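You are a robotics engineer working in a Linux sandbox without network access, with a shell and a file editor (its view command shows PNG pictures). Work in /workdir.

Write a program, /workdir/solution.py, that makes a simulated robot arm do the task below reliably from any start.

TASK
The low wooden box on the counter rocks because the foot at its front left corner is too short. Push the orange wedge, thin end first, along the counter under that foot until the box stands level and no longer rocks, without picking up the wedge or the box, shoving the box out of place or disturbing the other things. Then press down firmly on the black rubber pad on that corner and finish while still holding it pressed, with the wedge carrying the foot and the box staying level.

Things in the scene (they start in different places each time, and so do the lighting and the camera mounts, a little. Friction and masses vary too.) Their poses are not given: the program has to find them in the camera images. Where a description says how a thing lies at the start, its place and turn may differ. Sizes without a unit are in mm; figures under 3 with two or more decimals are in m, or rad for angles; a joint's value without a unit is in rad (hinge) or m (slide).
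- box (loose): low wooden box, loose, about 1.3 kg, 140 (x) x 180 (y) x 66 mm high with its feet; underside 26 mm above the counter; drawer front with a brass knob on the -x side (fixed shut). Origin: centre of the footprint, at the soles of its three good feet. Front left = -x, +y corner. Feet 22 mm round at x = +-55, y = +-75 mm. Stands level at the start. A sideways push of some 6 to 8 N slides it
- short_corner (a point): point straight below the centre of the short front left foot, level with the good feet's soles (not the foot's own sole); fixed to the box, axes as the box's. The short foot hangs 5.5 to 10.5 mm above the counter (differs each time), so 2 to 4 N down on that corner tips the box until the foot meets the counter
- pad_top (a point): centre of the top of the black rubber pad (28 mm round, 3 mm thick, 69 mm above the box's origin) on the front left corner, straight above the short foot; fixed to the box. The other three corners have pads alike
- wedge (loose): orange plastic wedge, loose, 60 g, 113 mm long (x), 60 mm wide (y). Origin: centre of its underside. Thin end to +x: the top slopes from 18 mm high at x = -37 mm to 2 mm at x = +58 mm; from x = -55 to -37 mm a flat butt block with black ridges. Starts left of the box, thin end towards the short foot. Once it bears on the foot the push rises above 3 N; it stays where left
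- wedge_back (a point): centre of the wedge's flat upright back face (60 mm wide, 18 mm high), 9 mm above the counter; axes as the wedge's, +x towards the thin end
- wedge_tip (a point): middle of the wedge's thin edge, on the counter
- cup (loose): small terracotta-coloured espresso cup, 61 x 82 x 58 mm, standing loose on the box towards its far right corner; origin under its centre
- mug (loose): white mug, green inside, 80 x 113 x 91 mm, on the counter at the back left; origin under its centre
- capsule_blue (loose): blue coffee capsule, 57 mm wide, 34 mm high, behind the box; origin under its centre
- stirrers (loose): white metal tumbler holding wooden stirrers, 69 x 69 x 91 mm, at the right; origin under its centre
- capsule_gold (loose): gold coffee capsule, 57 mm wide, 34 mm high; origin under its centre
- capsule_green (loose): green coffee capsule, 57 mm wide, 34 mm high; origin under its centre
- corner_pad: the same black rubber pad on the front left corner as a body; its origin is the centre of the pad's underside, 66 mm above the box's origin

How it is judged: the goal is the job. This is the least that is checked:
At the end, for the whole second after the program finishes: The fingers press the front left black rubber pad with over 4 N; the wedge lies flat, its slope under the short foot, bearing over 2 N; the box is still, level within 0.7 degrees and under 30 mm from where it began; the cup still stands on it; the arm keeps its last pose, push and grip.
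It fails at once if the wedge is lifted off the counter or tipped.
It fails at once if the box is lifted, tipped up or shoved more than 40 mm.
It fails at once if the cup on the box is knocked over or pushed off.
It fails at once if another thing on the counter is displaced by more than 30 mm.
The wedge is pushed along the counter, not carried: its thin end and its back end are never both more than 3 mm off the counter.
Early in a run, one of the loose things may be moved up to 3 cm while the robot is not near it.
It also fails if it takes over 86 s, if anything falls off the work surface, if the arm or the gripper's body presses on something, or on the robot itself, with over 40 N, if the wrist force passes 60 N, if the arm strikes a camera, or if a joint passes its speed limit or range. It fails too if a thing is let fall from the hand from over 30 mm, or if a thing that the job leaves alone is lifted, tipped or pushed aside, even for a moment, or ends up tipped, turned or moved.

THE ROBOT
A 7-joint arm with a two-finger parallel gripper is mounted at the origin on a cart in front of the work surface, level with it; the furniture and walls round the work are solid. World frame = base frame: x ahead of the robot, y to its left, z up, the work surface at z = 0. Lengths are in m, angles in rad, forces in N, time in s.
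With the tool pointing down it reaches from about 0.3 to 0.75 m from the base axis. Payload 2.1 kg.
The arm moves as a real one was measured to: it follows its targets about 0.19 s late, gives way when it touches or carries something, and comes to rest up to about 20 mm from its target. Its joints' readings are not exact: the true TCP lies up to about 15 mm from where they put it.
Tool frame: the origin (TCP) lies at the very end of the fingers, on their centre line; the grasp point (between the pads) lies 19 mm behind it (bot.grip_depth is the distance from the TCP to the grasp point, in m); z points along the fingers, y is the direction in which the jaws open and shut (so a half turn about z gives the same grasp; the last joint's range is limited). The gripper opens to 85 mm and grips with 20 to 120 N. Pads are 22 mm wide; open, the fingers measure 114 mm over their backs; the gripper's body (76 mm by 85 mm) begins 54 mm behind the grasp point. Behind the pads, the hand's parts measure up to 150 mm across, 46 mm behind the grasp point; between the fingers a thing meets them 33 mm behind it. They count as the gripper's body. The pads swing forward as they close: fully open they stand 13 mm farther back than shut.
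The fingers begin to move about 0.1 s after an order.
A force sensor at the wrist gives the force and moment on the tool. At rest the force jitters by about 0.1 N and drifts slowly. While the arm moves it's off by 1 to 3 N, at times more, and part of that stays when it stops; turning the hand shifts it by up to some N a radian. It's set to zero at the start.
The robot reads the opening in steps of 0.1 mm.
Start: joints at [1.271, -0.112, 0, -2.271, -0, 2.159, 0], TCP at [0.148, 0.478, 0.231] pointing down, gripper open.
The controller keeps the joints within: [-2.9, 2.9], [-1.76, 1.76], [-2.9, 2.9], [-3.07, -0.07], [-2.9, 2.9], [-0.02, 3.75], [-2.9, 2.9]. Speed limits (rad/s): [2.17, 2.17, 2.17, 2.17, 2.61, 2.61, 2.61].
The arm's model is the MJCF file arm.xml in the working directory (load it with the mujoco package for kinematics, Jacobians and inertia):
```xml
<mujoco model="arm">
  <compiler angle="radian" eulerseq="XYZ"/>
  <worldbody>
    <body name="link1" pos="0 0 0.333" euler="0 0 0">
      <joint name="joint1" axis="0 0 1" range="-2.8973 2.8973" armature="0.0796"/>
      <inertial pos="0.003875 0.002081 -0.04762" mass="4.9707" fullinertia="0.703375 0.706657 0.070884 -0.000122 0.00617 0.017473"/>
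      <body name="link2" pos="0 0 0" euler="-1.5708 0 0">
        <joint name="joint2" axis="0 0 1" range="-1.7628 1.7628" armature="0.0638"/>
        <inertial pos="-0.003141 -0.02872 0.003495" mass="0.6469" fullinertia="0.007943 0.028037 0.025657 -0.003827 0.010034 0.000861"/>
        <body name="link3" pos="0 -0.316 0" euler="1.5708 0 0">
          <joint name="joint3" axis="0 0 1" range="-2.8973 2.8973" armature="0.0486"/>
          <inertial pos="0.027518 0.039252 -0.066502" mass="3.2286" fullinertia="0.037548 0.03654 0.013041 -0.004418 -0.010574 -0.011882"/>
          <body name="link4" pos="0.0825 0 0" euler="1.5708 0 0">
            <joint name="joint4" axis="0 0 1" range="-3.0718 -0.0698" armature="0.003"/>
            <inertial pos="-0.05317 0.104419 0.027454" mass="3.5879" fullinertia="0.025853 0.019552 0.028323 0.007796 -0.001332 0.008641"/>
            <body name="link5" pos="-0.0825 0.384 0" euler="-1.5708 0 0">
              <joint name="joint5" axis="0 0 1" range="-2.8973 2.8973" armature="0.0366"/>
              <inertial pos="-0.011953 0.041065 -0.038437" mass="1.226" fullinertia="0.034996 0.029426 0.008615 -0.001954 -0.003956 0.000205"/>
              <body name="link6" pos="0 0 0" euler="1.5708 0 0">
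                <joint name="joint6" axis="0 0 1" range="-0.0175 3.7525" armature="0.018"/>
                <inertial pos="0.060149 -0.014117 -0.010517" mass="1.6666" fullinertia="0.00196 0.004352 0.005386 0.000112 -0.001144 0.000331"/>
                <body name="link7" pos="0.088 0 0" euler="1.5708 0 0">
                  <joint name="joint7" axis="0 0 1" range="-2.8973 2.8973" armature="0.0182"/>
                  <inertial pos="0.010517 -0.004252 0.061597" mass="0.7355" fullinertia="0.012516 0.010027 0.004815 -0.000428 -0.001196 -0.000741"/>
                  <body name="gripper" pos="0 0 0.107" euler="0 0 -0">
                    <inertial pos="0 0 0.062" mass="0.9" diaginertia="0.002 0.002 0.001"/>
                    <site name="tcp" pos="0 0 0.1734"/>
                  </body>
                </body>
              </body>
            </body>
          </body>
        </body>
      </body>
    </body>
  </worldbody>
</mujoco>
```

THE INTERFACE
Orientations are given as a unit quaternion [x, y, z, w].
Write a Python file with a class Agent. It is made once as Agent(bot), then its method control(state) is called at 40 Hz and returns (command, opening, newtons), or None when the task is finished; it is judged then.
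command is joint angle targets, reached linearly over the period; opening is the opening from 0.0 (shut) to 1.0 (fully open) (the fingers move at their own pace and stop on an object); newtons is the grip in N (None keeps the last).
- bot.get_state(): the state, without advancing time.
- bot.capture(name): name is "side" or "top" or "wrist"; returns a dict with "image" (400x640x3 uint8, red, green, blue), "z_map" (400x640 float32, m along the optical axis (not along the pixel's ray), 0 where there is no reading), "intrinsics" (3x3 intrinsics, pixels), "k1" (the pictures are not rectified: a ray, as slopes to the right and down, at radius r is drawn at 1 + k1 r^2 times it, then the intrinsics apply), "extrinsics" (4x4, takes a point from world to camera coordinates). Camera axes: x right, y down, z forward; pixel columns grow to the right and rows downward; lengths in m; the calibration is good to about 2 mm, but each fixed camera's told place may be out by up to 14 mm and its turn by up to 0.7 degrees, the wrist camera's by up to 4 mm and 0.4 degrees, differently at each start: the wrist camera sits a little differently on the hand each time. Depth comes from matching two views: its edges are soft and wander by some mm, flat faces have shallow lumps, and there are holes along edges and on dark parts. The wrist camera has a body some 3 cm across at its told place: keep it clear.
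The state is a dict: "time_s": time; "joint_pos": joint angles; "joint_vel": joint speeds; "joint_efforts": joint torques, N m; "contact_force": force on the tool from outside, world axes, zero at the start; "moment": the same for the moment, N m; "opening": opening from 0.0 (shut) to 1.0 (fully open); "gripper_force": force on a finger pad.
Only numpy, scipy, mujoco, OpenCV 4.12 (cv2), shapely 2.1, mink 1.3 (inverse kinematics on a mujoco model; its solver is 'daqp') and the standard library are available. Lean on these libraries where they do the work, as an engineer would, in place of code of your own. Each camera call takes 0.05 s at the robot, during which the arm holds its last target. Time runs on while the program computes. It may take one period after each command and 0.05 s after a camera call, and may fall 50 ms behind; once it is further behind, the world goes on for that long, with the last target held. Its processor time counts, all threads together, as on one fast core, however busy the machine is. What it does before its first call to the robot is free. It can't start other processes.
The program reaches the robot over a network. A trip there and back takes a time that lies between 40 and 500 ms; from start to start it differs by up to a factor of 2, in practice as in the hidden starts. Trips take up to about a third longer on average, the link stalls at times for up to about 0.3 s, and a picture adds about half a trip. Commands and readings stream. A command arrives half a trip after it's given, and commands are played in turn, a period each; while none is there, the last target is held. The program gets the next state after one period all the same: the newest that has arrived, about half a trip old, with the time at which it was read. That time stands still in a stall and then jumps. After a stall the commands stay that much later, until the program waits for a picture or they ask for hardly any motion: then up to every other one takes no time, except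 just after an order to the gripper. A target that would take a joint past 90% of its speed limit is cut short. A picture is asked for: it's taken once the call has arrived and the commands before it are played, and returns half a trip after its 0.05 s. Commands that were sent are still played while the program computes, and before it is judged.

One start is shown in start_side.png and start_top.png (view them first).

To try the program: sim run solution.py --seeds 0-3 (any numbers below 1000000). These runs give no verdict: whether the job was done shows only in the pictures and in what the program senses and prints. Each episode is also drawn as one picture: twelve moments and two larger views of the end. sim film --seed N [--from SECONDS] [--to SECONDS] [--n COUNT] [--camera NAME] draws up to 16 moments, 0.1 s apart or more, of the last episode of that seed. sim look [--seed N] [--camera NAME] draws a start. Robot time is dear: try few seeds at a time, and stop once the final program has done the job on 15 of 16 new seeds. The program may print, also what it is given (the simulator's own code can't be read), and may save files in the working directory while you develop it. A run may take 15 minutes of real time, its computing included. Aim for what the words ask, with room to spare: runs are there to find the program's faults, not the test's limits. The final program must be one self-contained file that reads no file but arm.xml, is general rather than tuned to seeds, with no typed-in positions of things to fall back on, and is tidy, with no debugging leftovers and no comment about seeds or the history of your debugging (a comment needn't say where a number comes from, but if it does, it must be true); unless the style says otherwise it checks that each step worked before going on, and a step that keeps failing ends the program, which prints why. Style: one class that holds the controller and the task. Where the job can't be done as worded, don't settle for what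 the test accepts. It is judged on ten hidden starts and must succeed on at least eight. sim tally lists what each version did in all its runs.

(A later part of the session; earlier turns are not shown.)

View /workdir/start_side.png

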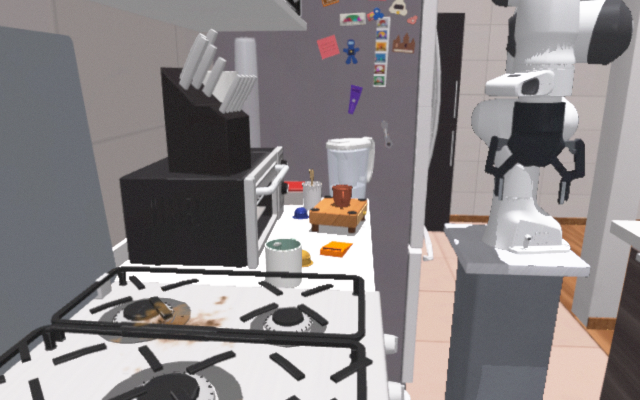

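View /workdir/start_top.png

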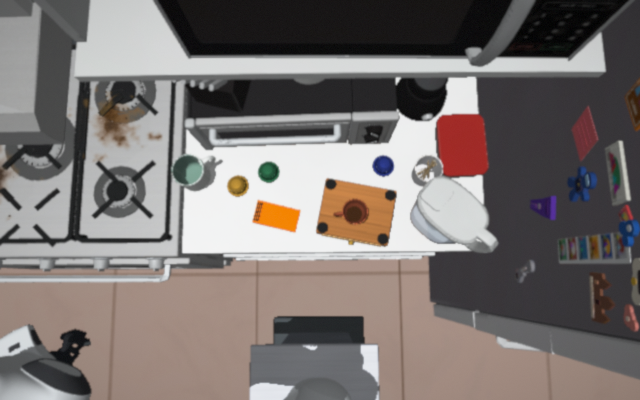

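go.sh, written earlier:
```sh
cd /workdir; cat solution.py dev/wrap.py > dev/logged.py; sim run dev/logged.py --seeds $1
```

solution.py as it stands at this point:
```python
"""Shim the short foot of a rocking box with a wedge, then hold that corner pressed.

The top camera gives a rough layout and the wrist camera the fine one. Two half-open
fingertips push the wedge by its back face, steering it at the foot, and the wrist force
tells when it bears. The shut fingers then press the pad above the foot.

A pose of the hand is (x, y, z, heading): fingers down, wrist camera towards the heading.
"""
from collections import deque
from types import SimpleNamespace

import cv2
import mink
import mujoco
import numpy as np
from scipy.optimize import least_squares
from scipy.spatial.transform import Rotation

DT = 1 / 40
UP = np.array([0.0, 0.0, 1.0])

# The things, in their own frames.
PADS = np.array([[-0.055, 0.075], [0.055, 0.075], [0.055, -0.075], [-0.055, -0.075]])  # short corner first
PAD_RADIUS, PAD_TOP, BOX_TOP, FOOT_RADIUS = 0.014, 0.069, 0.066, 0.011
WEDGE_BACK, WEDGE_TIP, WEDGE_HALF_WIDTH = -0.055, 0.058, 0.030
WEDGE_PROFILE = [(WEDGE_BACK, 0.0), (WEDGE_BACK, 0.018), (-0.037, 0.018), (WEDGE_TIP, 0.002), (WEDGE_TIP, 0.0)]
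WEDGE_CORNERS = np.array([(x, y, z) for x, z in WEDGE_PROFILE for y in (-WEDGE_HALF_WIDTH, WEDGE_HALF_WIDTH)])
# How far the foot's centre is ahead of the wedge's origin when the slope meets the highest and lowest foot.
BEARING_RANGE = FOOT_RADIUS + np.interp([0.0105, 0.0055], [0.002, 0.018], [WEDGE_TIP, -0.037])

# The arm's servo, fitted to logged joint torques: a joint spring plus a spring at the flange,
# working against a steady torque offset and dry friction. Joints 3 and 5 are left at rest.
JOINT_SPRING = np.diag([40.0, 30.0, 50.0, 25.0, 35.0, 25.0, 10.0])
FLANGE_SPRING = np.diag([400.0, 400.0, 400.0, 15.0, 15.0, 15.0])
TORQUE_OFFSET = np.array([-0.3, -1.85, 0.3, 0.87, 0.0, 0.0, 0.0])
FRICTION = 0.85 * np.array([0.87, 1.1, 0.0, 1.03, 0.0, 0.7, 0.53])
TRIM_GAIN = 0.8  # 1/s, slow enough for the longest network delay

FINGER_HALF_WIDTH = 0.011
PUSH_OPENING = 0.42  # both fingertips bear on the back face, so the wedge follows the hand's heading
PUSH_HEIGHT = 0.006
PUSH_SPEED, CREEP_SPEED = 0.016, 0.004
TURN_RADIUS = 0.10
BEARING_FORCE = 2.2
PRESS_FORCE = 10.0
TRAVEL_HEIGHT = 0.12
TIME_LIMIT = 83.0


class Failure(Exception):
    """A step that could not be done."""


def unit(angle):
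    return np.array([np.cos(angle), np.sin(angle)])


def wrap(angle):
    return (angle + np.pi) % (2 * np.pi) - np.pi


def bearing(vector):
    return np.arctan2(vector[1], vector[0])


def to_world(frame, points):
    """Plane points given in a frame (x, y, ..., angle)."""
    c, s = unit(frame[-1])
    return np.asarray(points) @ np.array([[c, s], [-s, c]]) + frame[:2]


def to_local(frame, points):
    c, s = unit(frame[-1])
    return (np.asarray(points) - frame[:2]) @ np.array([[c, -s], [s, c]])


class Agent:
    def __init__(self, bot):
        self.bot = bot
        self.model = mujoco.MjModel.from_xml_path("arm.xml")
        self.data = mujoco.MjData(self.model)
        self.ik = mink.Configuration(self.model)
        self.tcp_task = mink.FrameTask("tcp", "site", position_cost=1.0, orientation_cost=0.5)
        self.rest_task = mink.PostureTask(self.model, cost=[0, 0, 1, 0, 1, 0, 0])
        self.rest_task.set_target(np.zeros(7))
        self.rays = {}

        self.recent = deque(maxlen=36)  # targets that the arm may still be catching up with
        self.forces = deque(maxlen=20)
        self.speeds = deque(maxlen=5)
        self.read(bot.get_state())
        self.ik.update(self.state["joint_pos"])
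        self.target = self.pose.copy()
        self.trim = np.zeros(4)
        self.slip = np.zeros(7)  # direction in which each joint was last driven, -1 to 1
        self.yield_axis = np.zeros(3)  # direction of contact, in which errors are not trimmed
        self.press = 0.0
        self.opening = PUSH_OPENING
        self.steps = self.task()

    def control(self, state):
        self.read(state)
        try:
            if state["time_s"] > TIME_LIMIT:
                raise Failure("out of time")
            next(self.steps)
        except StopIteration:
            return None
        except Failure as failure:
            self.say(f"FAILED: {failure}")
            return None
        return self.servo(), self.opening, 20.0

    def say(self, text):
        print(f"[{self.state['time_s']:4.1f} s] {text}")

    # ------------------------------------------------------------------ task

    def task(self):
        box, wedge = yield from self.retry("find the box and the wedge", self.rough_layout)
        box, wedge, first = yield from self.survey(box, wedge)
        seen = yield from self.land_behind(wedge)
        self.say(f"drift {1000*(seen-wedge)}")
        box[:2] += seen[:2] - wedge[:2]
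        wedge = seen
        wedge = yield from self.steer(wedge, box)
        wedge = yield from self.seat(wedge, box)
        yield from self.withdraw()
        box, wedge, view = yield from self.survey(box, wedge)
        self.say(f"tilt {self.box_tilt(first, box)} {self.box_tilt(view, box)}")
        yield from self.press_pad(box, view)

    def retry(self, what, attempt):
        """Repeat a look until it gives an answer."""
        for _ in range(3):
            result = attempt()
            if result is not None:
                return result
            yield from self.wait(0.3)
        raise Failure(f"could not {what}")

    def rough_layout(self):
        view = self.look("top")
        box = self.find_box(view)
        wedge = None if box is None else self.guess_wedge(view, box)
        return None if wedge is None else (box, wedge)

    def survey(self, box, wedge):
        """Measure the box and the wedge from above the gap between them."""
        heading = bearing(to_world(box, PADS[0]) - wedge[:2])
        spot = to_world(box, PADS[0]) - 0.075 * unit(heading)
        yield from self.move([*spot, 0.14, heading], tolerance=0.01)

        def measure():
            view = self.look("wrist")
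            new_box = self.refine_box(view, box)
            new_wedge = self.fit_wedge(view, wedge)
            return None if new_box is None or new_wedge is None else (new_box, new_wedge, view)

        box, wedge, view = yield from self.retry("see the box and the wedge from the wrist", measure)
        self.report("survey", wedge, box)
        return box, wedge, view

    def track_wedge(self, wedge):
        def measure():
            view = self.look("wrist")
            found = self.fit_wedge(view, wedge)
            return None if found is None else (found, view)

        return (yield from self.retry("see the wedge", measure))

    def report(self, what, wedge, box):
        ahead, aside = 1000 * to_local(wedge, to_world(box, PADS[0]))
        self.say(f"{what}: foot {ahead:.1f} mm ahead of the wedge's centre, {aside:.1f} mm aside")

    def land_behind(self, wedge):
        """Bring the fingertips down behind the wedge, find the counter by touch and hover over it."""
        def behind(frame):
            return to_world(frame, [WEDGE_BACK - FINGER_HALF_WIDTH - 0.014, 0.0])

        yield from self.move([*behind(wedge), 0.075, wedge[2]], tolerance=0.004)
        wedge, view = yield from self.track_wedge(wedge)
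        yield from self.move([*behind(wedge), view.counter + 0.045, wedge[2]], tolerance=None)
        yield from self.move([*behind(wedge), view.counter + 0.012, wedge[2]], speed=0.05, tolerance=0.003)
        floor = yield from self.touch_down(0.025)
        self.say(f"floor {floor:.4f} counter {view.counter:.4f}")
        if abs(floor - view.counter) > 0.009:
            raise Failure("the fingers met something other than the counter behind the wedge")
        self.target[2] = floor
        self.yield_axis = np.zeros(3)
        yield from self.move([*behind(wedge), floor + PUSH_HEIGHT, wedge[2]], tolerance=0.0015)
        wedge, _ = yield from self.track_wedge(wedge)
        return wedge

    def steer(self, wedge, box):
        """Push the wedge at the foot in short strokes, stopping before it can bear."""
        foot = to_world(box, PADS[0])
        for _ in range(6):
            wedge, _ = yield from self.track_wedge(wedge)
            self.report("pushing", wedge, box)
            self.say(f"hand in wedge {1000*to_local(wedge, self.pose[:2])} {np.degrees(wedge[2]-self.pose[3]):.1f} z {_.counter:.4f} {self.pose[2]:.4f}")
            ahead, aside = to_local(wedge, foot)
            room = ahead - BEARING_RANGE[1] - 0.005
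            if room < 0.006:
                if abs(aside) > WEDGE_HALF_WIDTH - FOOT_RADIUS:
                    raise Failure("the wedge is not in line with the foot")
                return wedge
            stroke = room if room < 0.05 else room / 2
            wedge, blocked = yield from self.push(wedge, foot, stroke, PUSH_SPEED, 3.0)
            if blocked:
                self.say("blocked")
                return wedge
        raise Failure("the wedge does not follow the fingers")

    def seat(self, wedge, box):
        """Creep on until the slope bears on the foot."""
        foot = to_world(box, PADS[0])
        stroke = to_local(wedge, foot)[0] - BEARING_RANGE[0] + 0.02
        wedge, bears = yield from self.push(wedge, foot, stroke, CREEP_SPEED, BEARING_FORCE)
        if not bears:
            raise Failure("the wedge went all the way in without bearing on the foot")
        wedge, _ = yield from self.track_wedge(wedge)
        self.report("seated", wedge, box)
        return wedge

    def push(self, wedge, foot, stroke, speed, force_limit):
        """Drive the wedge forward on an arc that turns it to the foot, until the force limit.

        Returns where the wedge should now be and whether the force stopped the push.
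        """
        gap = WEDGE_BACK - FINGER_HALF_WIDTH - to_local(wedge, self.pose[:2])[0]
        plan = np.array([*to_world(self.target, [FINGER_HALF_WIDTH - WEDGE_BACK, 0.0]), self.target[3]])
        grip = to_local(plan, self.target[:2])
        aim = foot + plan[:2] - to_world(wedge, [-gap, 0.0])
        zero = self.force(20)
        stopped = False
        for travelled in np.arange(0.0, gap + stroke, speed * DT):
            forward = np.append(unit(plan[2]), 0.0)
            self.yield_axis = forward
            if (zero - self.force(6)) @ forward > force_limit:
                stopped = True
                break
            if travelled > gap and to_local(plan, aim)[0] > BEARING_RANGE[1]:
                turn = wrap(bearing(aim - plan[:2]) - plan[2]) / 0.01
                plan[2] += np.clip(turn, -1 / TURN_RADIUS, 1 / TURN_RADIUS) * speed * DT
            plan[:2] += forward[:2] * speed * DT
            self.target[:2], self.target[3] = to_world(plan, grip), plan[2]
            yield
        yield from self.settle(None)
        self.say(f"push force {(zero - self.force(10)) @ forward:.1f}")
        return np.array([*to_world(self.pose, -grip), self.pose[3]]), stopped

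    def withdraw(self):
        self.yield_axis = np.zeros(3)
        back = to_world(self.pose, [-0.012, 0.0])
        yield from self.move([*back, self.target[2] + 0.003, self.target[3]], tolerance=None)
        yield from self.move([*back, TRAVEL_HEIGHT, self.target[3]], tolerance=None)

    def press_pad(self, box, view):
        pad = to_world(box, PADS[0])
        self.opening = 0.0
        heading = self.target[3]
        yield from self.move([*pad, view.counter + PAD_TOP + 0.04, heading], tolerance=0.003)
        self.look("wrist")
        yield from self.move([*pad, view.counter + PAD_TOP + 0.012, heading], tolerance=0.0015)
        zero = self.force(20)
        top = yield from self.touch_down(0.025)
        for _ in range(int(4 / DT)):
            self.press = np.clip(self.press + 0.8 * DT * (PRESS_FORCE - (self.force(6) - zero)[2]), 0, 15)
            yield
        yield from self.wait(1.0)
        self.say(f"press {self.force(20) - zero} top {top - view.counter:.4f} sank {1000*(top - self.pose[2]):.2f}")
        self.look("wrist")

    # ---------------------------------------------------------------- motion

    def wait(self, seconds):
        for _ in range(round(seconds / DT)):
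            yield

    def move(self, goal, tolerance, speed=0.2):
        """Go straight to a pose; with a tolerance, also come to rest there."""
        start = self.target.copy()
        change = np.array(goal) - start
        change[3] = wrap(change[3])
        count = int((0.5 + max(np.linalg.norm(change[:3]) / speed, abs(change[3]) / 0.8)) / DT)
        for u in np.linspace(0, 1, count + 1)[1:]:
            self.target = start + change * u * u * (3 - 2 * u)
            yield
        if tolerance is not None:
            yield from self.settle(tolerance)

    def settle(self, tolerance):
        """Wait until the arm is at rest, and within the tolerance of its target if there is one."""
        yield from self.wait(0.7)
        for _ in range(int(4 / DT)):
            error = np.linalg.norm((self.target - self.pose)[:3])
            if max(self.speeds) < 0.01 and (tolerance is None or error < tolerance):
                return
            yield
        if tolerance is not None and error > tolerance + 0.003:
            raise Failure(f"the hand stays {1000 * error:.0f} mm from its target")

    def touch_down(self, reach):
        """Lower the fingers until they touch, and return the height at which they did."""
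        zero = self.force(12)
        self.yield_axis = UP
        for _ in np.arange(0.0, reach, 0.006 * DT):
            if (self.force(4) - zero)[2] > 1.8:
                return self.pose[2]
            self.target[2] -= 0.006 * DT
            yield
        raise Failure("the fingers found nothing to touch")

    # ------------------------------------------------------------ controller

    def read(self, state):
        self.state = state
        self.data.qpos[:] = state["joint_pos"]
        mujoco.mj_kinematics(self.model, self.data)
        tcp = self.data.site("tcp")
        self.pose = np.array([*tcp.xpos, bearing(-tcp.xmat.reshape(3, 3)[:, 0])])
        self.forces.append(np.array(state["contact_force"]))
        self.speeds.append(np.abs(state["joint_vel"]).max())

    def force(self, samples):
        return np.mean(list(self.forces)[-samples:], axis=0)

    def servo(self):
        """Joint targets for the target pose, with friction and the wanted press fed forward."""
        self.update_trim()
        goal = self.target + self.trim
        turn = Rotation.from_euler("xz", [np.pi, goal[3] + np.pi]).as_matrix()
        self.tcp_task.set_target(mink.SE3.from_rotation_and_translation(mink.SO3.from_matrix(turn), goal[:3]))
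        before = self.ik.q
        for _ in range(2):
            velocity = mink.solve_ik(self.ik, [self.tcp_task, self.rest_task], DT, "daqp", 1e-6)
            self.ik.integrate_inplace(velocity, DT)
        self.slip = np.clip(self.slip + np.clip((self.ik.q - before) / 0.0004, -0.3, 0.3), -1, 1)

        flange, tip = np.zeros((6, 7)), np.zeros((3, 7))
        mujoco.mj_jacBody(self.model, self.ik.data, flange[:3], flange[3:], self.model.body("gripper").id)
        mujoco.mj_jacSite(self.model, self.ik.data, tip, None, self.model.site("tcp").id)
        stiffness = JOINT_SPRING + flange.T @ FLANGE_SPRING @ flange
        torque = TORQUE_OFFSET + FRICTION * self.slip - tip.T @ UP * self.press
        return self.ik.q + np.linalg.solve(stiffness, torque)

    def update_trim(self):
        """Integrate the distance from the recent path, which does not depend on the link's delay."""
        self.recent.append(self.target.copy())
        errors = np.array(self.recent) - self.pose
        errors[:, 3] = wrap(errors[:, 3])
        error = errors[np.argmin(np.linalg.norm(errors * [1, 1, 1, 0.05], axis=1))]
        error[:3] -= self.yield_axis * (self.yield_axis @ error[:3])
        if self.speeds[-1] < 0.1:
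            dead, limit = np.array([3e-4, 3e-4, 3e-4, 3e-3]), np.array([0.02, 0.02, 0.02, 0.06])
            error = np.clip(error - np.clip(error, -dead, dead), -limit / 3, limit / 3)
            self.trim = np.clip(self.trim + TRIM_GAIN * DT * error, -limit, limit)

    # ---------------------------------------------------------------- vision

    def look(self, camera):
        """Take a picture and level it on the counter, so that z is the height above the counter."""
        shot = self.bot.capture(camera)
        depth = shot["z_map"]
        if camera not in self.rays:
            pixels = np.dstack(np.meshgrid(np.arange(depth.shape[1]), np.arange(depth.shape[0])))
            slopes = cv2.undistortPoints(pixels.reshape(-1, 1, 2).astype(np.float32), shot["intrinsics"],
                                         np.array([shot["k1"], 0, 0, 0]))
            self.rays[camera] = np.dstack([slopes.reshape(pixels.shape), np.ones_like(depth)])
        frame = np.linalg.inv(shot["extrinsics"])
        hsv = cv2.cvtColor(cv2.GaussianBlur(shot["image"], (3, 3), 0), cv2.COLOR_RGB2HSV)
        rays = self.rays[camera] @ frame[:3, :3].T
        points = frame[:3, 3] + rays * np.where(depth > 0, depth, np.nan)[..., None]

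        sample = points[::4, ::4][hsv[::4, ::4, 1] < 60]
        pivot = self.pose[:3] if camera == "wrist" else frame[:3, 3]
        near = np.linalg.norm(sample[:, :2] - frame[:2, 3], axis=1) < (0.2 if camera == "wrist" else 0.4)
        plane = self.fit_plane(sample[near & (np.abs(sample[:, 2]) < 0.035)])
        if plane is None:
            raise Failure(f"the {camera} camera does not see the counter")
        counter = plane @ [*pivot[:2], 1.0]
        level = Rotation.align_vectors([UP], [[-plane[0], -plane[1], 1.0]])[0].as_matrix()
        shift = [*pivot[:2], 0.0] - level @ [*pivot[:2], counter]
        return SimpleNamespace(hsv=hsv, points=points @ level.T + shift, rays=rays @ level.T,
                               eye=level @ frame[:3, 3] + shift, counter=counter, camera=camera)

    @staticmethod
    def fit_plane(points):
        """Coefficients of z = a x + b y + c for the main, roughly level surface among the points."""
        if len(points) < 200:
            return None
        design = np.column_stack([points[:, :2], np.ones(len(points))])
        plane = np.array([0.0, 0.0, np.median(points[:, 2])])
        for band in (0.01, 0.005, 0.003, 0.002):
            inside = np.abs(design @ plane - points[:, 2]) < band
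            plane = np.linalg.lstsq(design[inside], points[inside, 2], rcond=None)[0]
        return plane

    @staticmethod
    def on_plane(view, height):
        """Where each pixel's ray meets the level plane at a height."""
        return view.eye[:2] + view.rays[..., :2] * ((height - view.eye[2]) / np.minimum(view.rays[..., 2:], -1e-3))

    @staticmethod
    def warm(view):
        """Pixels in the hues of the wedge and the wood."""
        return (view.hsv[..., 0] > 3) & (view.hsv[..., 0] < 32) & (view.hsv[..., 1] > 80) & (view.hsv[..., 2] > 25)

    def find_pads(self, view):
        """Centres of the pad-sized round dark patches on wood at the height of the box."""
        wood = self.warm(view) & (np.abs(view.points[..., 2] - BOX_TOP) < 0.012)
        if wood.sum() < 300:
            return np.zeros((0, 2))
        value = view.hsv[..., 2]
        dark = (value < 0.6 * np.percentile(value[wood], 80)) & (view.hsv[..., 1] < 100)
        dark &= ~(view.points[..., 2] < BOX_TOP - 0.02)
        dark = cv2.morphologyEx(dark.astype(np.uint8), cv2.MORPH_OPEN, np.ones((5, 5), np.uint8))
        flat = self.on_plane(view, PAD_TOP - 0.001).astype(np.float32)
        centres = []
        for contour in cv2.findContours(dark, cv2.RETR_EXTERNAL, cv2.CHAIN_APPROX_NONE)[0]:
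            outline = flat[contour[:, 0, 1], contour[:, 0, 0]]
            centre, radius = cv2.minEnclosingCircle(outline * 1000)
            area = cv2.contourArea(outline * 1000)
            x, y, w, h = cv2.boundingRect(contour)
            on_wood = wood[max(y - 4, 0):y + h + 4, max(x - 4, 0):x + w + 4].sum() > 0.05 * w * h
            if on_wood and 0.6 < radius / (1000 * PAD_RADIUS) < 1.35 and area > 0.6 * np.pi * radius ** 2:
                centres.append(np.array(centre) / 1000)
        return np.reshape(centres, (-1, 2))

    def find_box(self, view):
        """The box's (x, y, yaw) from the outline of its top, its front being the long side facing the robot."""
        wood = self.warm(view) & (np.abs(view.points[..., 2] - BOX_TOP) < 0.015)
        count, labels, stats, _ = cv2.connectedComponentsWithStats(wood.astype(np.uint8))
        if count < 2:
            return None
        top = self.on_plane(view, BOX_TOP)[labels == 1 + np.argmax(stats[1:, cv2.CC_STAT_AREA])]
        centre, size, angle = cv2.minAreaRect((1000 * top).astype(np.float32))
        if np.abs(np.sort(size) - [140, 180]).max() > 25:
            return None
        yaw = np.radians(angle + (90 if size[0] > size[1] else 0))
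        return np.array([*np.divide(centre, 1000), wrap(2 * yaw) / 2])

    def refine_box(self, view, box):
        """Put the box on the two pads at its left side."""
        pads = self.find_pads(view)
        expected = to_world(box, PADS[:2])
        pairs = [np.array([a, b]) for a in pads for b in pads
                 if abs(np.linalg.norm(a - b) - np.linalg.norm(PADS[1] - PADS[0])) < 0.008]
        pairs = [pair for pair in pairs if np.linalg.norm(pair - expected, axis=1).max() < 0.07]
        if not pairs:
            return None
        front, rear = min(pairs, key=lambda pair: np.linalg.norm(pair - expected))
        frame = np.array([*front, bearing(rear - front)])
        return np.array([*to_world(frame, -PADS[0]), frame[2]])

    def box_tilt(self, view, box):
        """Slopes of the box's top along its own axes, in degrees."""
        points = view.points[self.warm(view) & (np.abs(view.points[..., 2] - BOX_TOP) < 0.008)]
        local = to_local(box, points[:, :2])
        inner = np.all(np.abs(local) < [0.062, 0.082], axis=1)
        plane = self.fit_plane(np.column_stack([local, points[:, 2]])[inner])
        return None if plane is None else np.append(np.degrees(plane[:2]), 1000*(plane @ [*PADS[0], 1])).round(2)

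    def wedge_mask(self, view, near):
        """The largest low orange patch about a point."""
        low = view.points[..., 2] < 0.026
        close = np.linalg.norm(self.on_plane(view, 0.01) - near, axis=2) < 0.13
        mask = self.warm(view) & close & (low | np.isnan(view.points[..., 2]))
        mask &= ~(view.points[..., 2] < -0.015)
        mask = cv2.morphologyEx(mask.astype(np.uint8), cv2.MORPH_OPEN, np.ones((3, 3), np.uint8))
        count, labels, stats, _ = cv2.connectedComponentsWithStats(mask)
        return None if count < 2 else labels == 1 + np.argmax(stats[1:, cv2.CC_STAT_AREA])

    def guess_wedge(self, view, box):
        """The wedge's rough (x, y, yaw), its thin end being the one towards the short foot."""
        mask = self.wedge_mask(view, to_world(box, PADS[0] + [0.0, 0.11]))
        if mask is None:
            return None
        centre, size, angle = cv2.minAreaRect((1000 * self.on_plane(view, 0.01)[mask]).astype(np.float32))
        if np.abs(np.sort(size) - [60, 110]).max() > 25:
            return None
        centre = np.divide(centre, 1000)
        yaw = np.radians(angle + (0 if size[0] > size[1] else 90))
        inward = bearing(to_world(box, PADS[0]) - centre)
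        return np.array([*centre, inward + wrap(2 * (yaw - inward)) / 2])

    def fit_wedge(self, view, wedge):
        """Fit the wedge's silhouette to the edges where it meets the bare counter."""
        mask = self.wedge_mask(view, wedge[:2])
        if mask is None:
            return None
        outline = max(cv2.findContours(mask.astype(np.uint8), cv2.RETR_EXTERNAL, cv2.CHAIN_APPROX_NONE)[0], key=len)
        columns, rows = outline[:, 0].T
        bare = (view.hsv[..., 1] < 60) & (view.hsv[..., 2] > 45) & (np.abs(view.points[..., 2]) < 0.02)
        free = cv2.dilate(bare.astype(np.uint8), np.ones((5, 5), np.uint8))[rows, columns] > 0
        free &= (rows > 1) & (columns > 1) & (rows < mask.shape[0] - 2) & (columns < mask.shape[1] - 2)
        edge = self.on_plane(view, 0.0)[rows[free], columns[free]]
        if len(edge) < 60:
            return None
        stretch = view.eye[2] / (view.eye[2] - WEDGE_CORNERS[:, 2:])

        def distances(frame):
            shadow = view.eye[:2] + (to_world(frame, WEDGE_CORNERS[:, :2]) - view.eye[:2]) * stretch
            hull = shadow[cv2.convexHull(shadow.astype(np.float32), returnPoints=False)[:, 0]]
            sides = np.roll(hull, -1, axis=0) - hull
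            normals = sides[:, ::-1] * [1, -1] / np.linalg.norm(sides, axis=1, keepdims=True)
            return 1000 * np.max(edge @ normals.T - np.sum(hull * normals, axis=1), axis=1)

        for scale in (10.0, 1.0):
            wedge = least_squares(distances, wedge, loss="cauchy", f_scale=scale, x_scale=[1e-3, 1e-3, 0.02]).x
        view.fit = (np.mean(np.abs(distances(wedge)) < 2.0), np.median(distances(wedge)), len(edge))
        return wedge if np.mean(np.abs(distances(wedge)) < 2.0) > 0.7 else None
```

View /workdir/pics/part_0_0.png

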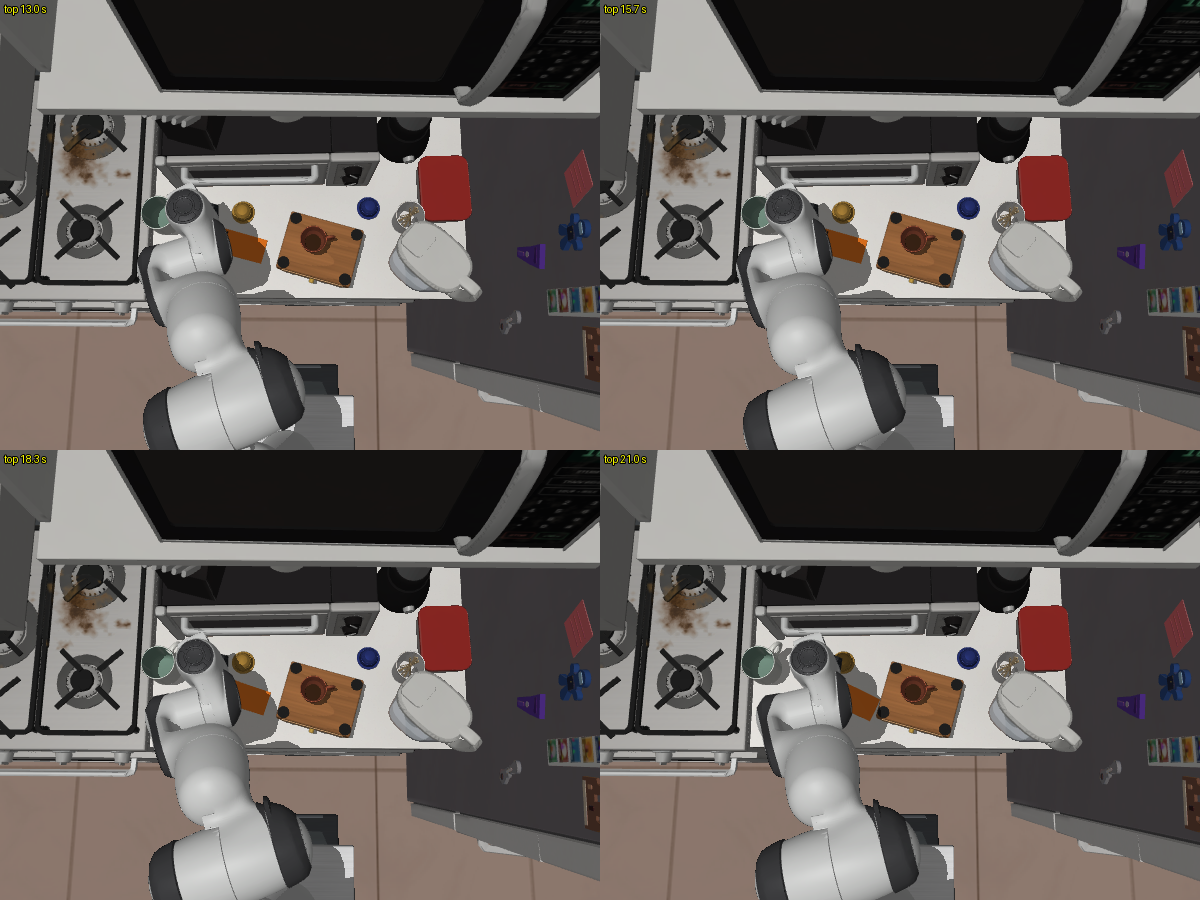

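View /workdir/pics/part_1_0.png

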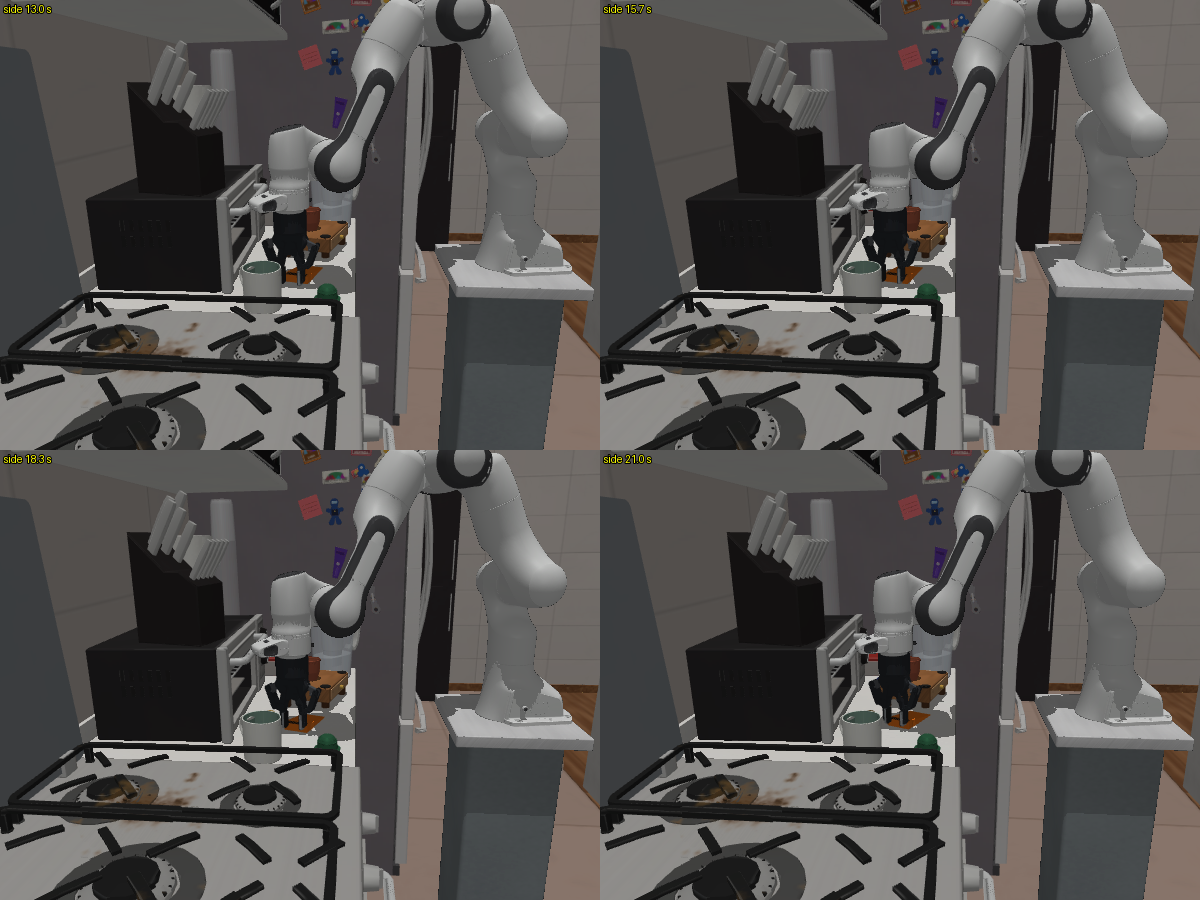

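```bash
cd /workdir; python - <<'E'
s=open('solution.py').read()
a=s.index("    def task(self):"); b=s.index("    # ---------------------------------------------------------------- motion")
s=s[:a]+'''    def task(self):
        box, wedge, pads = yield from self.retry("find the box and the wedge", self.rough_layout)
        for _ in range(2):
            box, wedge, _ = yield from self.survey(box, wedge)
            box, wedge = yield from self.land_behind(box, wedge)
            before, pads = pads, self.find_pads(self.look("top"))
            if not self.pads_moved(before, pads):
                break
            self.say("the box has been moved; measuring it again")
            yield from self.withdraw()
        else:
            raise Failure("the box keeps moving")

        start = box.copy()
        wedge = yield from self.steer(box, wedge)
        for attempt in range(2):
            if attempt:
                self.say("the box still rocks; pushing the wedge further")
                yield from self.withdraw()
                box, wedge = yield from self.land_behind(box, wedge)
            wedge = yield from self.seat(box, wedge)
            yield from self.withdraw()
            box, wedge, view = yield from self.survey(box, wedge)
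            self.check_shim(box, wedge, view, start)
            if (yield from self.press_pad(box, view.counter)):
                self.say("done: the wedge carries the foot and the pad is held pressed")
                return
        raise Failure("the box still rocks")

    def retry(self, what, attempt):
        """Repeat a look until it gives an answer."""
        for _ in range(3):
            result = attempt()
            if result is not None:
                return result
            yield from self.wait(0.3)
        raise Failure(f"could not {what}")

    def rough_layout(self):
        view = self.look("top")
        box = self.find_box(view)
        wedge = None if box is None else self.guess_wedge(view, box)
        return None if wedge is None else (box, wedge, self.find_pads(view))

    def survey(self, box, wedge):
        """Measure the box and the wedge from above the gap between them."""
        spot = to_world(box, PADS[0]) - 0.075 * unit(wedge[2])
        yield from self.move([*spot, TRAVEL_HEIGHT, wedge[2]], tolerance=0.01, lean=0.0)

        def measure():
            view = self.look("wrist")
            new_box, new_wedge = self.refine_box(view, box), self.fit_wedge(view, wedge)
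            return None if new_box is None or new_wedge is None else (new_box, new_wedge, view)

        box, wedge, view = yield from self.retry("see the box and the wedge from the wrist", measure)
        self.report("from above", box, wedge)
        return box, wedge, view

    def track_wedge(self, wedge):
        def measure():
            view = self.look("wrist")
            found = self.fit_wedge(view, wedge)
            return None if found is None else (found, view)

        return (yield from self.retry("see the wedge", measure))

    def report(self, what, box, wedge):
        ahead, aside = 1000 * to_local(wedge, to_world(box, PADS[0]))
        self.say(f"{what}: foot {ahead:.0f} mm ahead of the wedge's centre and {aside:.0f} mm aside")

    def land_behind(self, box, surveyed):
        """Bring the fingertips down behind the wedge, find the counter by touch and hover over it."""
        behind = np.array([WEDGE_BACK - FINGER_HALF_WIDTH - 0.014, 0.0])
        self.opening = PUSH_OPENING
        yield from self.move([*to_world(surveyed, behind), 0.085, surveyed[2]], tolerance=0.005, lean=PUSH_LEAN)
        wedge, view = yield from self.track_wedge(surveyed)
        spot, heading = to_world(wedge, behind), wedge[2]
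        under = np.all(np.abs(to_local(wedge, view.points[..., :2]) - behind) < [0.016, 0.03], axis=2)
        if np.sum(under & (np.abs(view.points[..., 2] - 0.03) < 0.02)) > 100:
            raise Failure("something stands in the way behind the wedge")

        yield from self.move([*spot, view.counter + 0.045, heading])
        yield from self.move([*spot, view.counter + 0.013, heading], tolerance=0.003, speed=0.05)
        floor = yield from self.touch_down()
        self.say(f"DEV floor {floor - view.counter:.4f} at {spot} {self.force(3)}")
        if floor - view.counter > 0.01:
            raise Failure("the hand met something above the counter behind the wedge")
        self.push_height = floor - view.counter + PUSH_CLEARANCE
        self.target[2] = floor
        yield from self.move([*spot, floor + PUSH_CLEARANCE, heading], tolerance=0.0015)
        wedge, _ = yield from self.track_wedge(wedge)

        # The arm's reading errors change with its pose; the untouched wedge shows by how much.
        drift = wedge[:2] - surveyed[:2]
        self.say(f"DEV drift {1000*drift}")
        if np.linalg.norm(drift) < 0.009:
            box = box + [*drift, 0.0]
        return box, wedge

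    def steer(self, box, wedge):
        """Push the wedge at the foot in short strokes, stopping before it can bear."""
        foot = to_world(box, PADS[0])
        for _ in range(5):
            ahead, aside = to_local(wedge, foot)
            room = ahead - BEARING_RANGE[1] - 0.006
            if room < 0.008:
                if abs(aside) > WEDGE_HALF_WIDTH - FOOT_RADIUS:
                    raise Failure("the wedge is not in line with the foot")
                return wedge
            stroke = room if room < 0.05 else room / 2
            wedge, blocked = yield from self.push(wedge, foot, stroke, PUSH_SPEED, self.force(20), 3.0)
            if blocked:
                raise Failure("the wedge is blocked short of the foot")
            wedge, view = yield from self.track_wedge(wedge)
            self.target[2] = view.counter + self.push_height
            self.report("steered", box, wedge)
            self.say(f"DEV hand in wedge {1000*to_local(wedge, self.pose[:2])} {np.degrees(wedge[2]-self.pose[3]):.1f} z {self.pose[2]-self.target[2]:.4f} {view.fit}")
        raise Failure("the wedge does not follow the fingers")

    def seat(self, box, wedge):
        """Creep on until the slope bears on the foot, then firm it up."""
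        foot = to_world(box, PADS[0])
        zero = self.force(20)
        for _ in range(3):
            stroke = to_local(wedge, foot)[0] - BEARING_RANGE[0] + 0.01
            wedge, stopped = yield from self.push(wedge, foot, stroke, CREEP_SPEED, zero, BEARING_FORCE)
            yield from self.wait(0.5)
            push = self.resistance(zero, 12)
            if push > 0.75 * BEARING_FORCE:
                break
            if not stopped:
                raise Failure("the wedge went all the way in without bearing on the foot")
        else:
            raise Failure("the force on the wedge does not last")
        extra = np.clip((SEATING_FORCE - push) / SIDEWAYS_STIFFNESS, 0.0, 0.0025)
        self.target[:2] = to_world(self.target, [extra, 0.0])
        yield from self.wait(1.2)
        self.say(f"the wedge bears, pushed with {self.resistance(zero, 12):.1f} N")
        return wedge

    def push(self, wedge, foot, stroke, speed, zero, force_limit):
        """Drive the wedge forward on an arc that turns it to the foot, up to a force limit.

        Returns where the wedge should now be and whether the force stopped the push.
        """
        contact = np.array([WEDGE_BACK - FINGER_HALF_WIDTH, 0.0])
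        gap = contact[0] - to_local(wedge, self.pose[:2])[0]
        plan = np.array([*to_world(self.target, -contact), self.target[3]])
        aim = foot + plan[:2] - to_world(wedge, [-gap, 0.0])
        first_heading, stopped = plan[2], False
        for travelled in np.arange(0.0, gap + stroke, speed * DT):
            self.yield_axis = np.append(unit(plan[2]), 0.0)
            stopped = self.resistance(zero, 6) > force_limit + FORCE_SHIFT * abs(plan[2] - first_heading)
            if stopped:
                break
            if travelled > gap and speed > CREEP_SPEED:
                curvature = wrap(bearing(aim - plan[:2]) - plan[2]) / 0.012
                plan[2] += np.clip(curvature, -1 / TURN_RADIUS, 1 / TURN_RADIUS) * speed * DT
            plan[:2] += unit(plan[2]) * speed * DT
            self.target[:2], self.target[3] = to_world(plan, contact), plan[2]
            yield
        yield from self.settle()
        return np.array([*to_world(self.pose, -contact), self.pose[3]]), stopped

    def withdraw(self):
        """Let go of the pad or back off the wedge, and rise."""
        spot = to_world(self.target, [0.0 if self.press else -0.014, 0.0])
        self.press = 0.0
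        yield from self.move([*spot, self.target[2] + 0.003, self.target[3]])
        yield from self.move([*spot, TRAVEL_HEIGHT, self.target[3]])

    def check_shim(self, box, wedge, view, start):
        ahead, aside = to_local(wedge, to_world(box, PADS[0]))
        if abs(aside) > WEDGE_HALF_WIDTH - 0.005 or ahead > WEDGE_TIP:
            raise Failure("the wedge is not under the foot")
        shift, tilt = np.linalg.norm(box[:2] - start[:2]), self.box_tilt(view, box)
        self.say(f"the box is {1000 * shift:.0f} mm from where it stood and tilts {np.hypot(*tilt):.2f} degrees")
        if shift > 0.03 or np.hypot(*tilt) > LEVEL:
            raise Failure("the wedge has shoved or raised the box")

    def press_pad(self, box, counter):
        """Press on the pad and keep pressing; returns whether the box stays level under it."""
        pad, heading = to_world(box, PADS[0]), self.target[3]
        self.opening = 0.0
        yield from self.move([*pad, counter + PAD_TOP + 0.04, heading])
        yield from self.move([*pad, counter + PAD_TOP + 0.011, heading], tolerance=0.002, speed=0.05)
        zero = self.force(12)
        top = yield from self.touch_down()
        self.say(f"DEV top {top - counter:.4f}")
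        if top - counter > PAD_TOP + 0.008:
            raise Failure("the hand met something above the pad")
        for tick in range(round(7 / DT)):
            force = (self.force(8) - zero)[2]
            if tick * DT > 3.5 and abs(force - PRESS_FORCE) < 1.0:
                break
            self.press = np.clip(self.press + TRIM_GAIN * DT * (PRESS_FORCE - force), 0.0, 1.5 * PRESS_FORCE)
            yield
        yield from self.wait(0.5)
        tilt = np.hypot(*self.box_tilt(self.look("wrist"), box))
        yield from self.wait(0.5)
        force, off_centre = (self.force(16) - zero)[2], np.linalg.norm(self.pose[:2] - pad)
        self.say(f"pressing with {force:.1f} N, {1000 * off_centre:.0f} mm off the pad's centre; "
                 f"the box tilts {tilt:.2f} degrees")
        self.say(f"DEV sank {1000*(top-self.pose[2]):.2f} {self.force(16) - zero}")
        if force < 0.6 * PRESS_FORCE or off_centre > PAD_RADIUS - 0.005:
            raise Failure("the fingers do not hold the pad pressed")
        return tilt < LEVEL

'''+s[b:]
def rep(a,b):
    global s
    assert s.count(a)==1,a
    s=s.replace(a,b)
a=s.index("    def move(self"); b=s.index("    # ------------------------------------------------------------ controller")
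s=s[:a]+'''    def move(self, goal, tolerance=None, speed=0.2, lean=None):
        """Go straight to a pose; with a tolerance, also come to rest there."""
        self.yield_axis = np.zeros(3)
        start, first_lean = self.target.copy(), self.lean
        change = np.array(goal) - start
        change[3] = wrap(change[3])
        seconds = 0.5 + max(np.linalg.norm(change[:3]) / speed, abs(change[3]) / 0.8)
        for u in np.linspace(0, 1, round(seconds / DT))[1:]:
            share = u * u * (3 - 2 * u)
            self.target = start + share * change
            if lean is not None:
                self.lean = first_lean + share * (lean - first_lean)
            yield
        if tolerance is not None:
            yield from self.settle(tolerance)

    def settle(self, tolerance=np.inf):
        """Wait until the arm is at rest within the tolerance of its target."""
        yield from self.wait(0.7)
        for _ in range(round(4 / DT)):
            error = np.linalg.norm((self.target - self.pose)[:3])
            if max(self.speeds) < 0.01 and error < tolerance:
                return
            yield
        if error > tolerance + 0.003:
            raise Failure(f"the hand stays {1000 * error:.0f} mm from its target")

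    def touch_down(self):
        """Lower the fingers until they touch, and return the height at which they did."""
        zero = self.force(12)
        self.yield_axis = UP
        for _ in np.arange(0.0, 0.03, TOUCH_SPEED * DT):
            if (self.force(4) - zero)[2] > 1.8:
                return self.pose[2]
            self.target[2] -= TOUCH_SPEED * DT
            yield
        raise Failure("the fingers found nothing to touch")

'''+s[b:]
rep('''PUSH_OPENING = 0.42  # both fingertips bear on the back face, so the wedge follows the hand's heading
PUSH_HEIGHT = 0.006
PUSH_SPEED, CREEP_SPEED = 0.016, 0.004
TURN_RADIUS = 0.10
BEARING_FORCE = 2.2
PRESS_FORCE = 10.0
TRAVEL_HEIGHT = 0.12
''','''PUSH_OPENING = 0.35  # both fingertips bear on the back face, so the wedge follows the hand's heading
PUSH_LEAN = np.radians(9)  # towards the base, to keep the wrist clear of what stands behind the work
PUSH_CLEARANCE = 0.0045  # of the lower fingertip over the counter
PUSH_SPEED, CREEP_SPEED, TOUCH_SPEED = 0.016, 0.004, 0.006
TURN_RADIUS = 0.085
BEARING_FORCE, SEATING_FORCE, PRESS_FORCE = 2.0, 3.3, 10.0
LEVEL = 0.6  # degrees
TRAVEL_HEIGHT = 0.14
''')
rep('''network delay
''','''network delay
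SIDEWAYS_STIFFNESS = 700.0  # N/m
FORCE_SHIFT = 10.0  # N/rad, by which turning the hand may shift the force reading
''')
rep("deque(maxlen=36)","deque(maxlen=46)")
rep("""        self.press = 0.0
        self.opening = PUSH_OPENING
        self.steps""","""        self.lean = 0.0
        self.press = 0.0
        self.push_height = None
        self.opening = PUSH_OPENING
        self.steps""")
rep("bearing(-tcp.xmat.reshape(3, 3)[:, 0])])","wrap(bearing(tcp.xmat.reshape(3, 3)[:, 1]) - np.pi / 2)])")
rep('''    def servo(self):''','''    def resistance(self, zero, samples):
        """The force against the hand's heading."""
        return (zero - self.force(samples))[:2] @ unit(self.target[3])

    def servo(self):''')
rep('''        turn = Rotation.from_euler("xz", [np.pi, goal[3] + np.pi]).as_matrix()
''','''        azimuth = bearing(goal)
        turn = (Rotation.from_euler("yz", [-self.lean, azimuth])
                * Rotation.from_euler("xz", [np.pi, goal[3] + np.pi - azimuth])).as_matrix()
''')
rep('''        return None if plane is None else np.append(np.degrees(plane[:2]), 1000*(plane @ [*PADS[0], 1])).round(2)
''','''        if plane is None:
            raise Failure("could not see the top of the box")
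        return np.degrees(plane[:2])
''')
rep('''    def find_box(self''','''    @staticmethod
    def pads_moved(before, after):
        """Whether the pads seen in two pictures are in different places."""
        if not len(before) or not len(after):
            return False
        return np.linalg.norm(before[:, None] - after, axis=2).min() > 0.005

    def find_box(self''')
rep(", camera=camera)",")")
open('solution.py','w').write(s)
E
bash dev/go.sh 0-2
```

```text
seed 0: ran (53.33 s, 0.13 s of it while the program computed)
  peaks (forces smoothed over 0.04 s; joint_speed as a share of its limit): {'wrist_N': 10.14, 'joint_speed': 0.27}
  printed:
    [ 4.4 s] from above: foot 114 mm ahead of the wedge's centre and -19 mm aside
    [13.3 s] DEV floor 0.0006 at [0.52813015 0.18708439] [-0.99685682 -0.19840484  2.31515665]
    [15.7 s] DEV drift [-1.65679719  4.35151539]
    [20.4 s] steered: foot 84 mm ahead of the wedge's centre and -4 mm aside
    [20.4 s] DEV hand in wedge [-67.79782328   1.03311934] 0.8 z 0.0002 (np.float64(1.0), np.float64(-0.3509355643422363), 605)
    [23.9 s] steered: foot 53 mm ahead of the wedge's centre and -0 mm aside
    [23.9 s] DEV hand in wedge [-67.76720953   1.14070559] 0.9 z 0.0002 (np.float64(1.0), np.float64(-0.3333512888282486), 550)
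    [36.6 s] the wedge bears, pushed with 3.1 N
    [40.1 s] from above: foot 20 mm ahead of the wedge's centre and -1 mm aside
    [40.1 s] the box is 5 mm from where it stood and tilts 0.04 degrees
    [46.5 s] DEV top 0.0668
    [51.6 s] pressing with 9.8 N, 0 mm off the pad's centre; the box tilts 0.28 degrees
    [51.6 s] DEV sank 0.78 [-1.1029784   0.15143168  9.80177835]
    [51.6 s] done: the wedge carries the foot and the pad is held pressed
    /workdir/dev/r_671275143.pkl
seed 1: ran (45.68 s, 0.29 s of it while the program computed)
  peaks (forces smoothed over 0.04 s; joint_speed as a share of its limit): {'wrist_N': 10.39, 'joint_speed': 0.29}
  printed:
    [ 3.9 s] from above: foot 122 mm ahead of the wedge's centre and -7 mm aside
    [12.0 s] DEV floor 0.0010 at [0.44051161 0.21686966] [-0.05091921  0.18979124  2.30457167]
    [13.3 s] DEV drift [-1.30398094  4.56106021]
    [17.9 s] steered: foot 88 mm ahead of the wedge's centre and -2 mm aside
    [17.9 s] DEV hand in wedge [-67.32001179   0.67141753] 0.7 z -0.0001 (np.float64(1.0), np.float64(-0.17655166699670488), 619)
    [21.2 s] steered: foot 53 mm ahead of the wedge's centre and -1 mm aside
    [21.2 s] DEV hand in wedge [-67.23723206   0.74287162] 0.7 z -0.0000 (np.float64(1.0), np.float64(-0.11687177995128861), 560)
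    [29.8 s] the wedge bears, pushed with 3.3 N
    [32.9 s] from above: foot 34 mm ahead of the wedge's centre and -1 mm aside
    [32.9 s] the box is 5 mm from where it stood and tilts 0.04 degrees
    [38.9 s] DEV top 0.0676
    [44.1 s] pressing with 10.1 N, 1 mm off the pad's centre; the box tilts 0.28 degrees
    [44.1 s] DEV sank 0.68 [-1.48030884  0.46622276 10.06636967]
    [44.1 s] done: the wedge carries the foot and the pad is held pressed
    /workdir/dev/r_659684468.pkl
seed 2: ran (49.8 s, 0.23 s of it while the program computed)
  peaks (forces smoothed over 0.04 s; joint_speed as a share of its limit): {'wrist_N': 10.08, 'joint_speed': 0.27}
  printed:
    [ 4.3 s] from above: foot 97 mm ahead of the wedge's centre and -7 mm aside
    [13.1 s] DEV floor 0.0019 at [0.51341817 0.19183355] [-1.02037152 -0.77450568  2.17947307]
    [15.4 s] DEV drift [-0.66436542  5.02053955]
    [21.1 s] steered: foot 55 mm ahead of the wedge's centre and -1 mm aside
    [21.1 s] DEV hand in wedge [-66.68164824   0.19352256] 0.5 z 0.0002 (np.float64(1.0), np.float64(-0.33795489652474475), 556)
    [32.9 s] the wedge bears, pushed with 3.1 N
    [36.2 s] from above: foot 26 mm ahead of the wedge's centre and -1 mm aside
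    [36.2 s] the box is 5 mm from where it stood and tilts 0.06 degrees
    [43.0 s] DEV top 0.0683
    [48.1 s] pressing with 9.9 N, 0 mm off the pad's centre; the box tilts 0.32 degrees
    [48.1 s] DEV sank 0.72 [-0.70164519  0.40152243  9.87976414]
    [48.1 s] done: the wedge carries the foot and the pad is held pressed
    /workdir/dev/r_663623440.pkl
seed 0 drawn, picture: /workdir/pics/film_9_0.png
seed 1 drawn, picture: /workdir/pics/film_9_1.png
seed 2 drawn, picture: /workdir/pics/film_9_2.png
3 run
```

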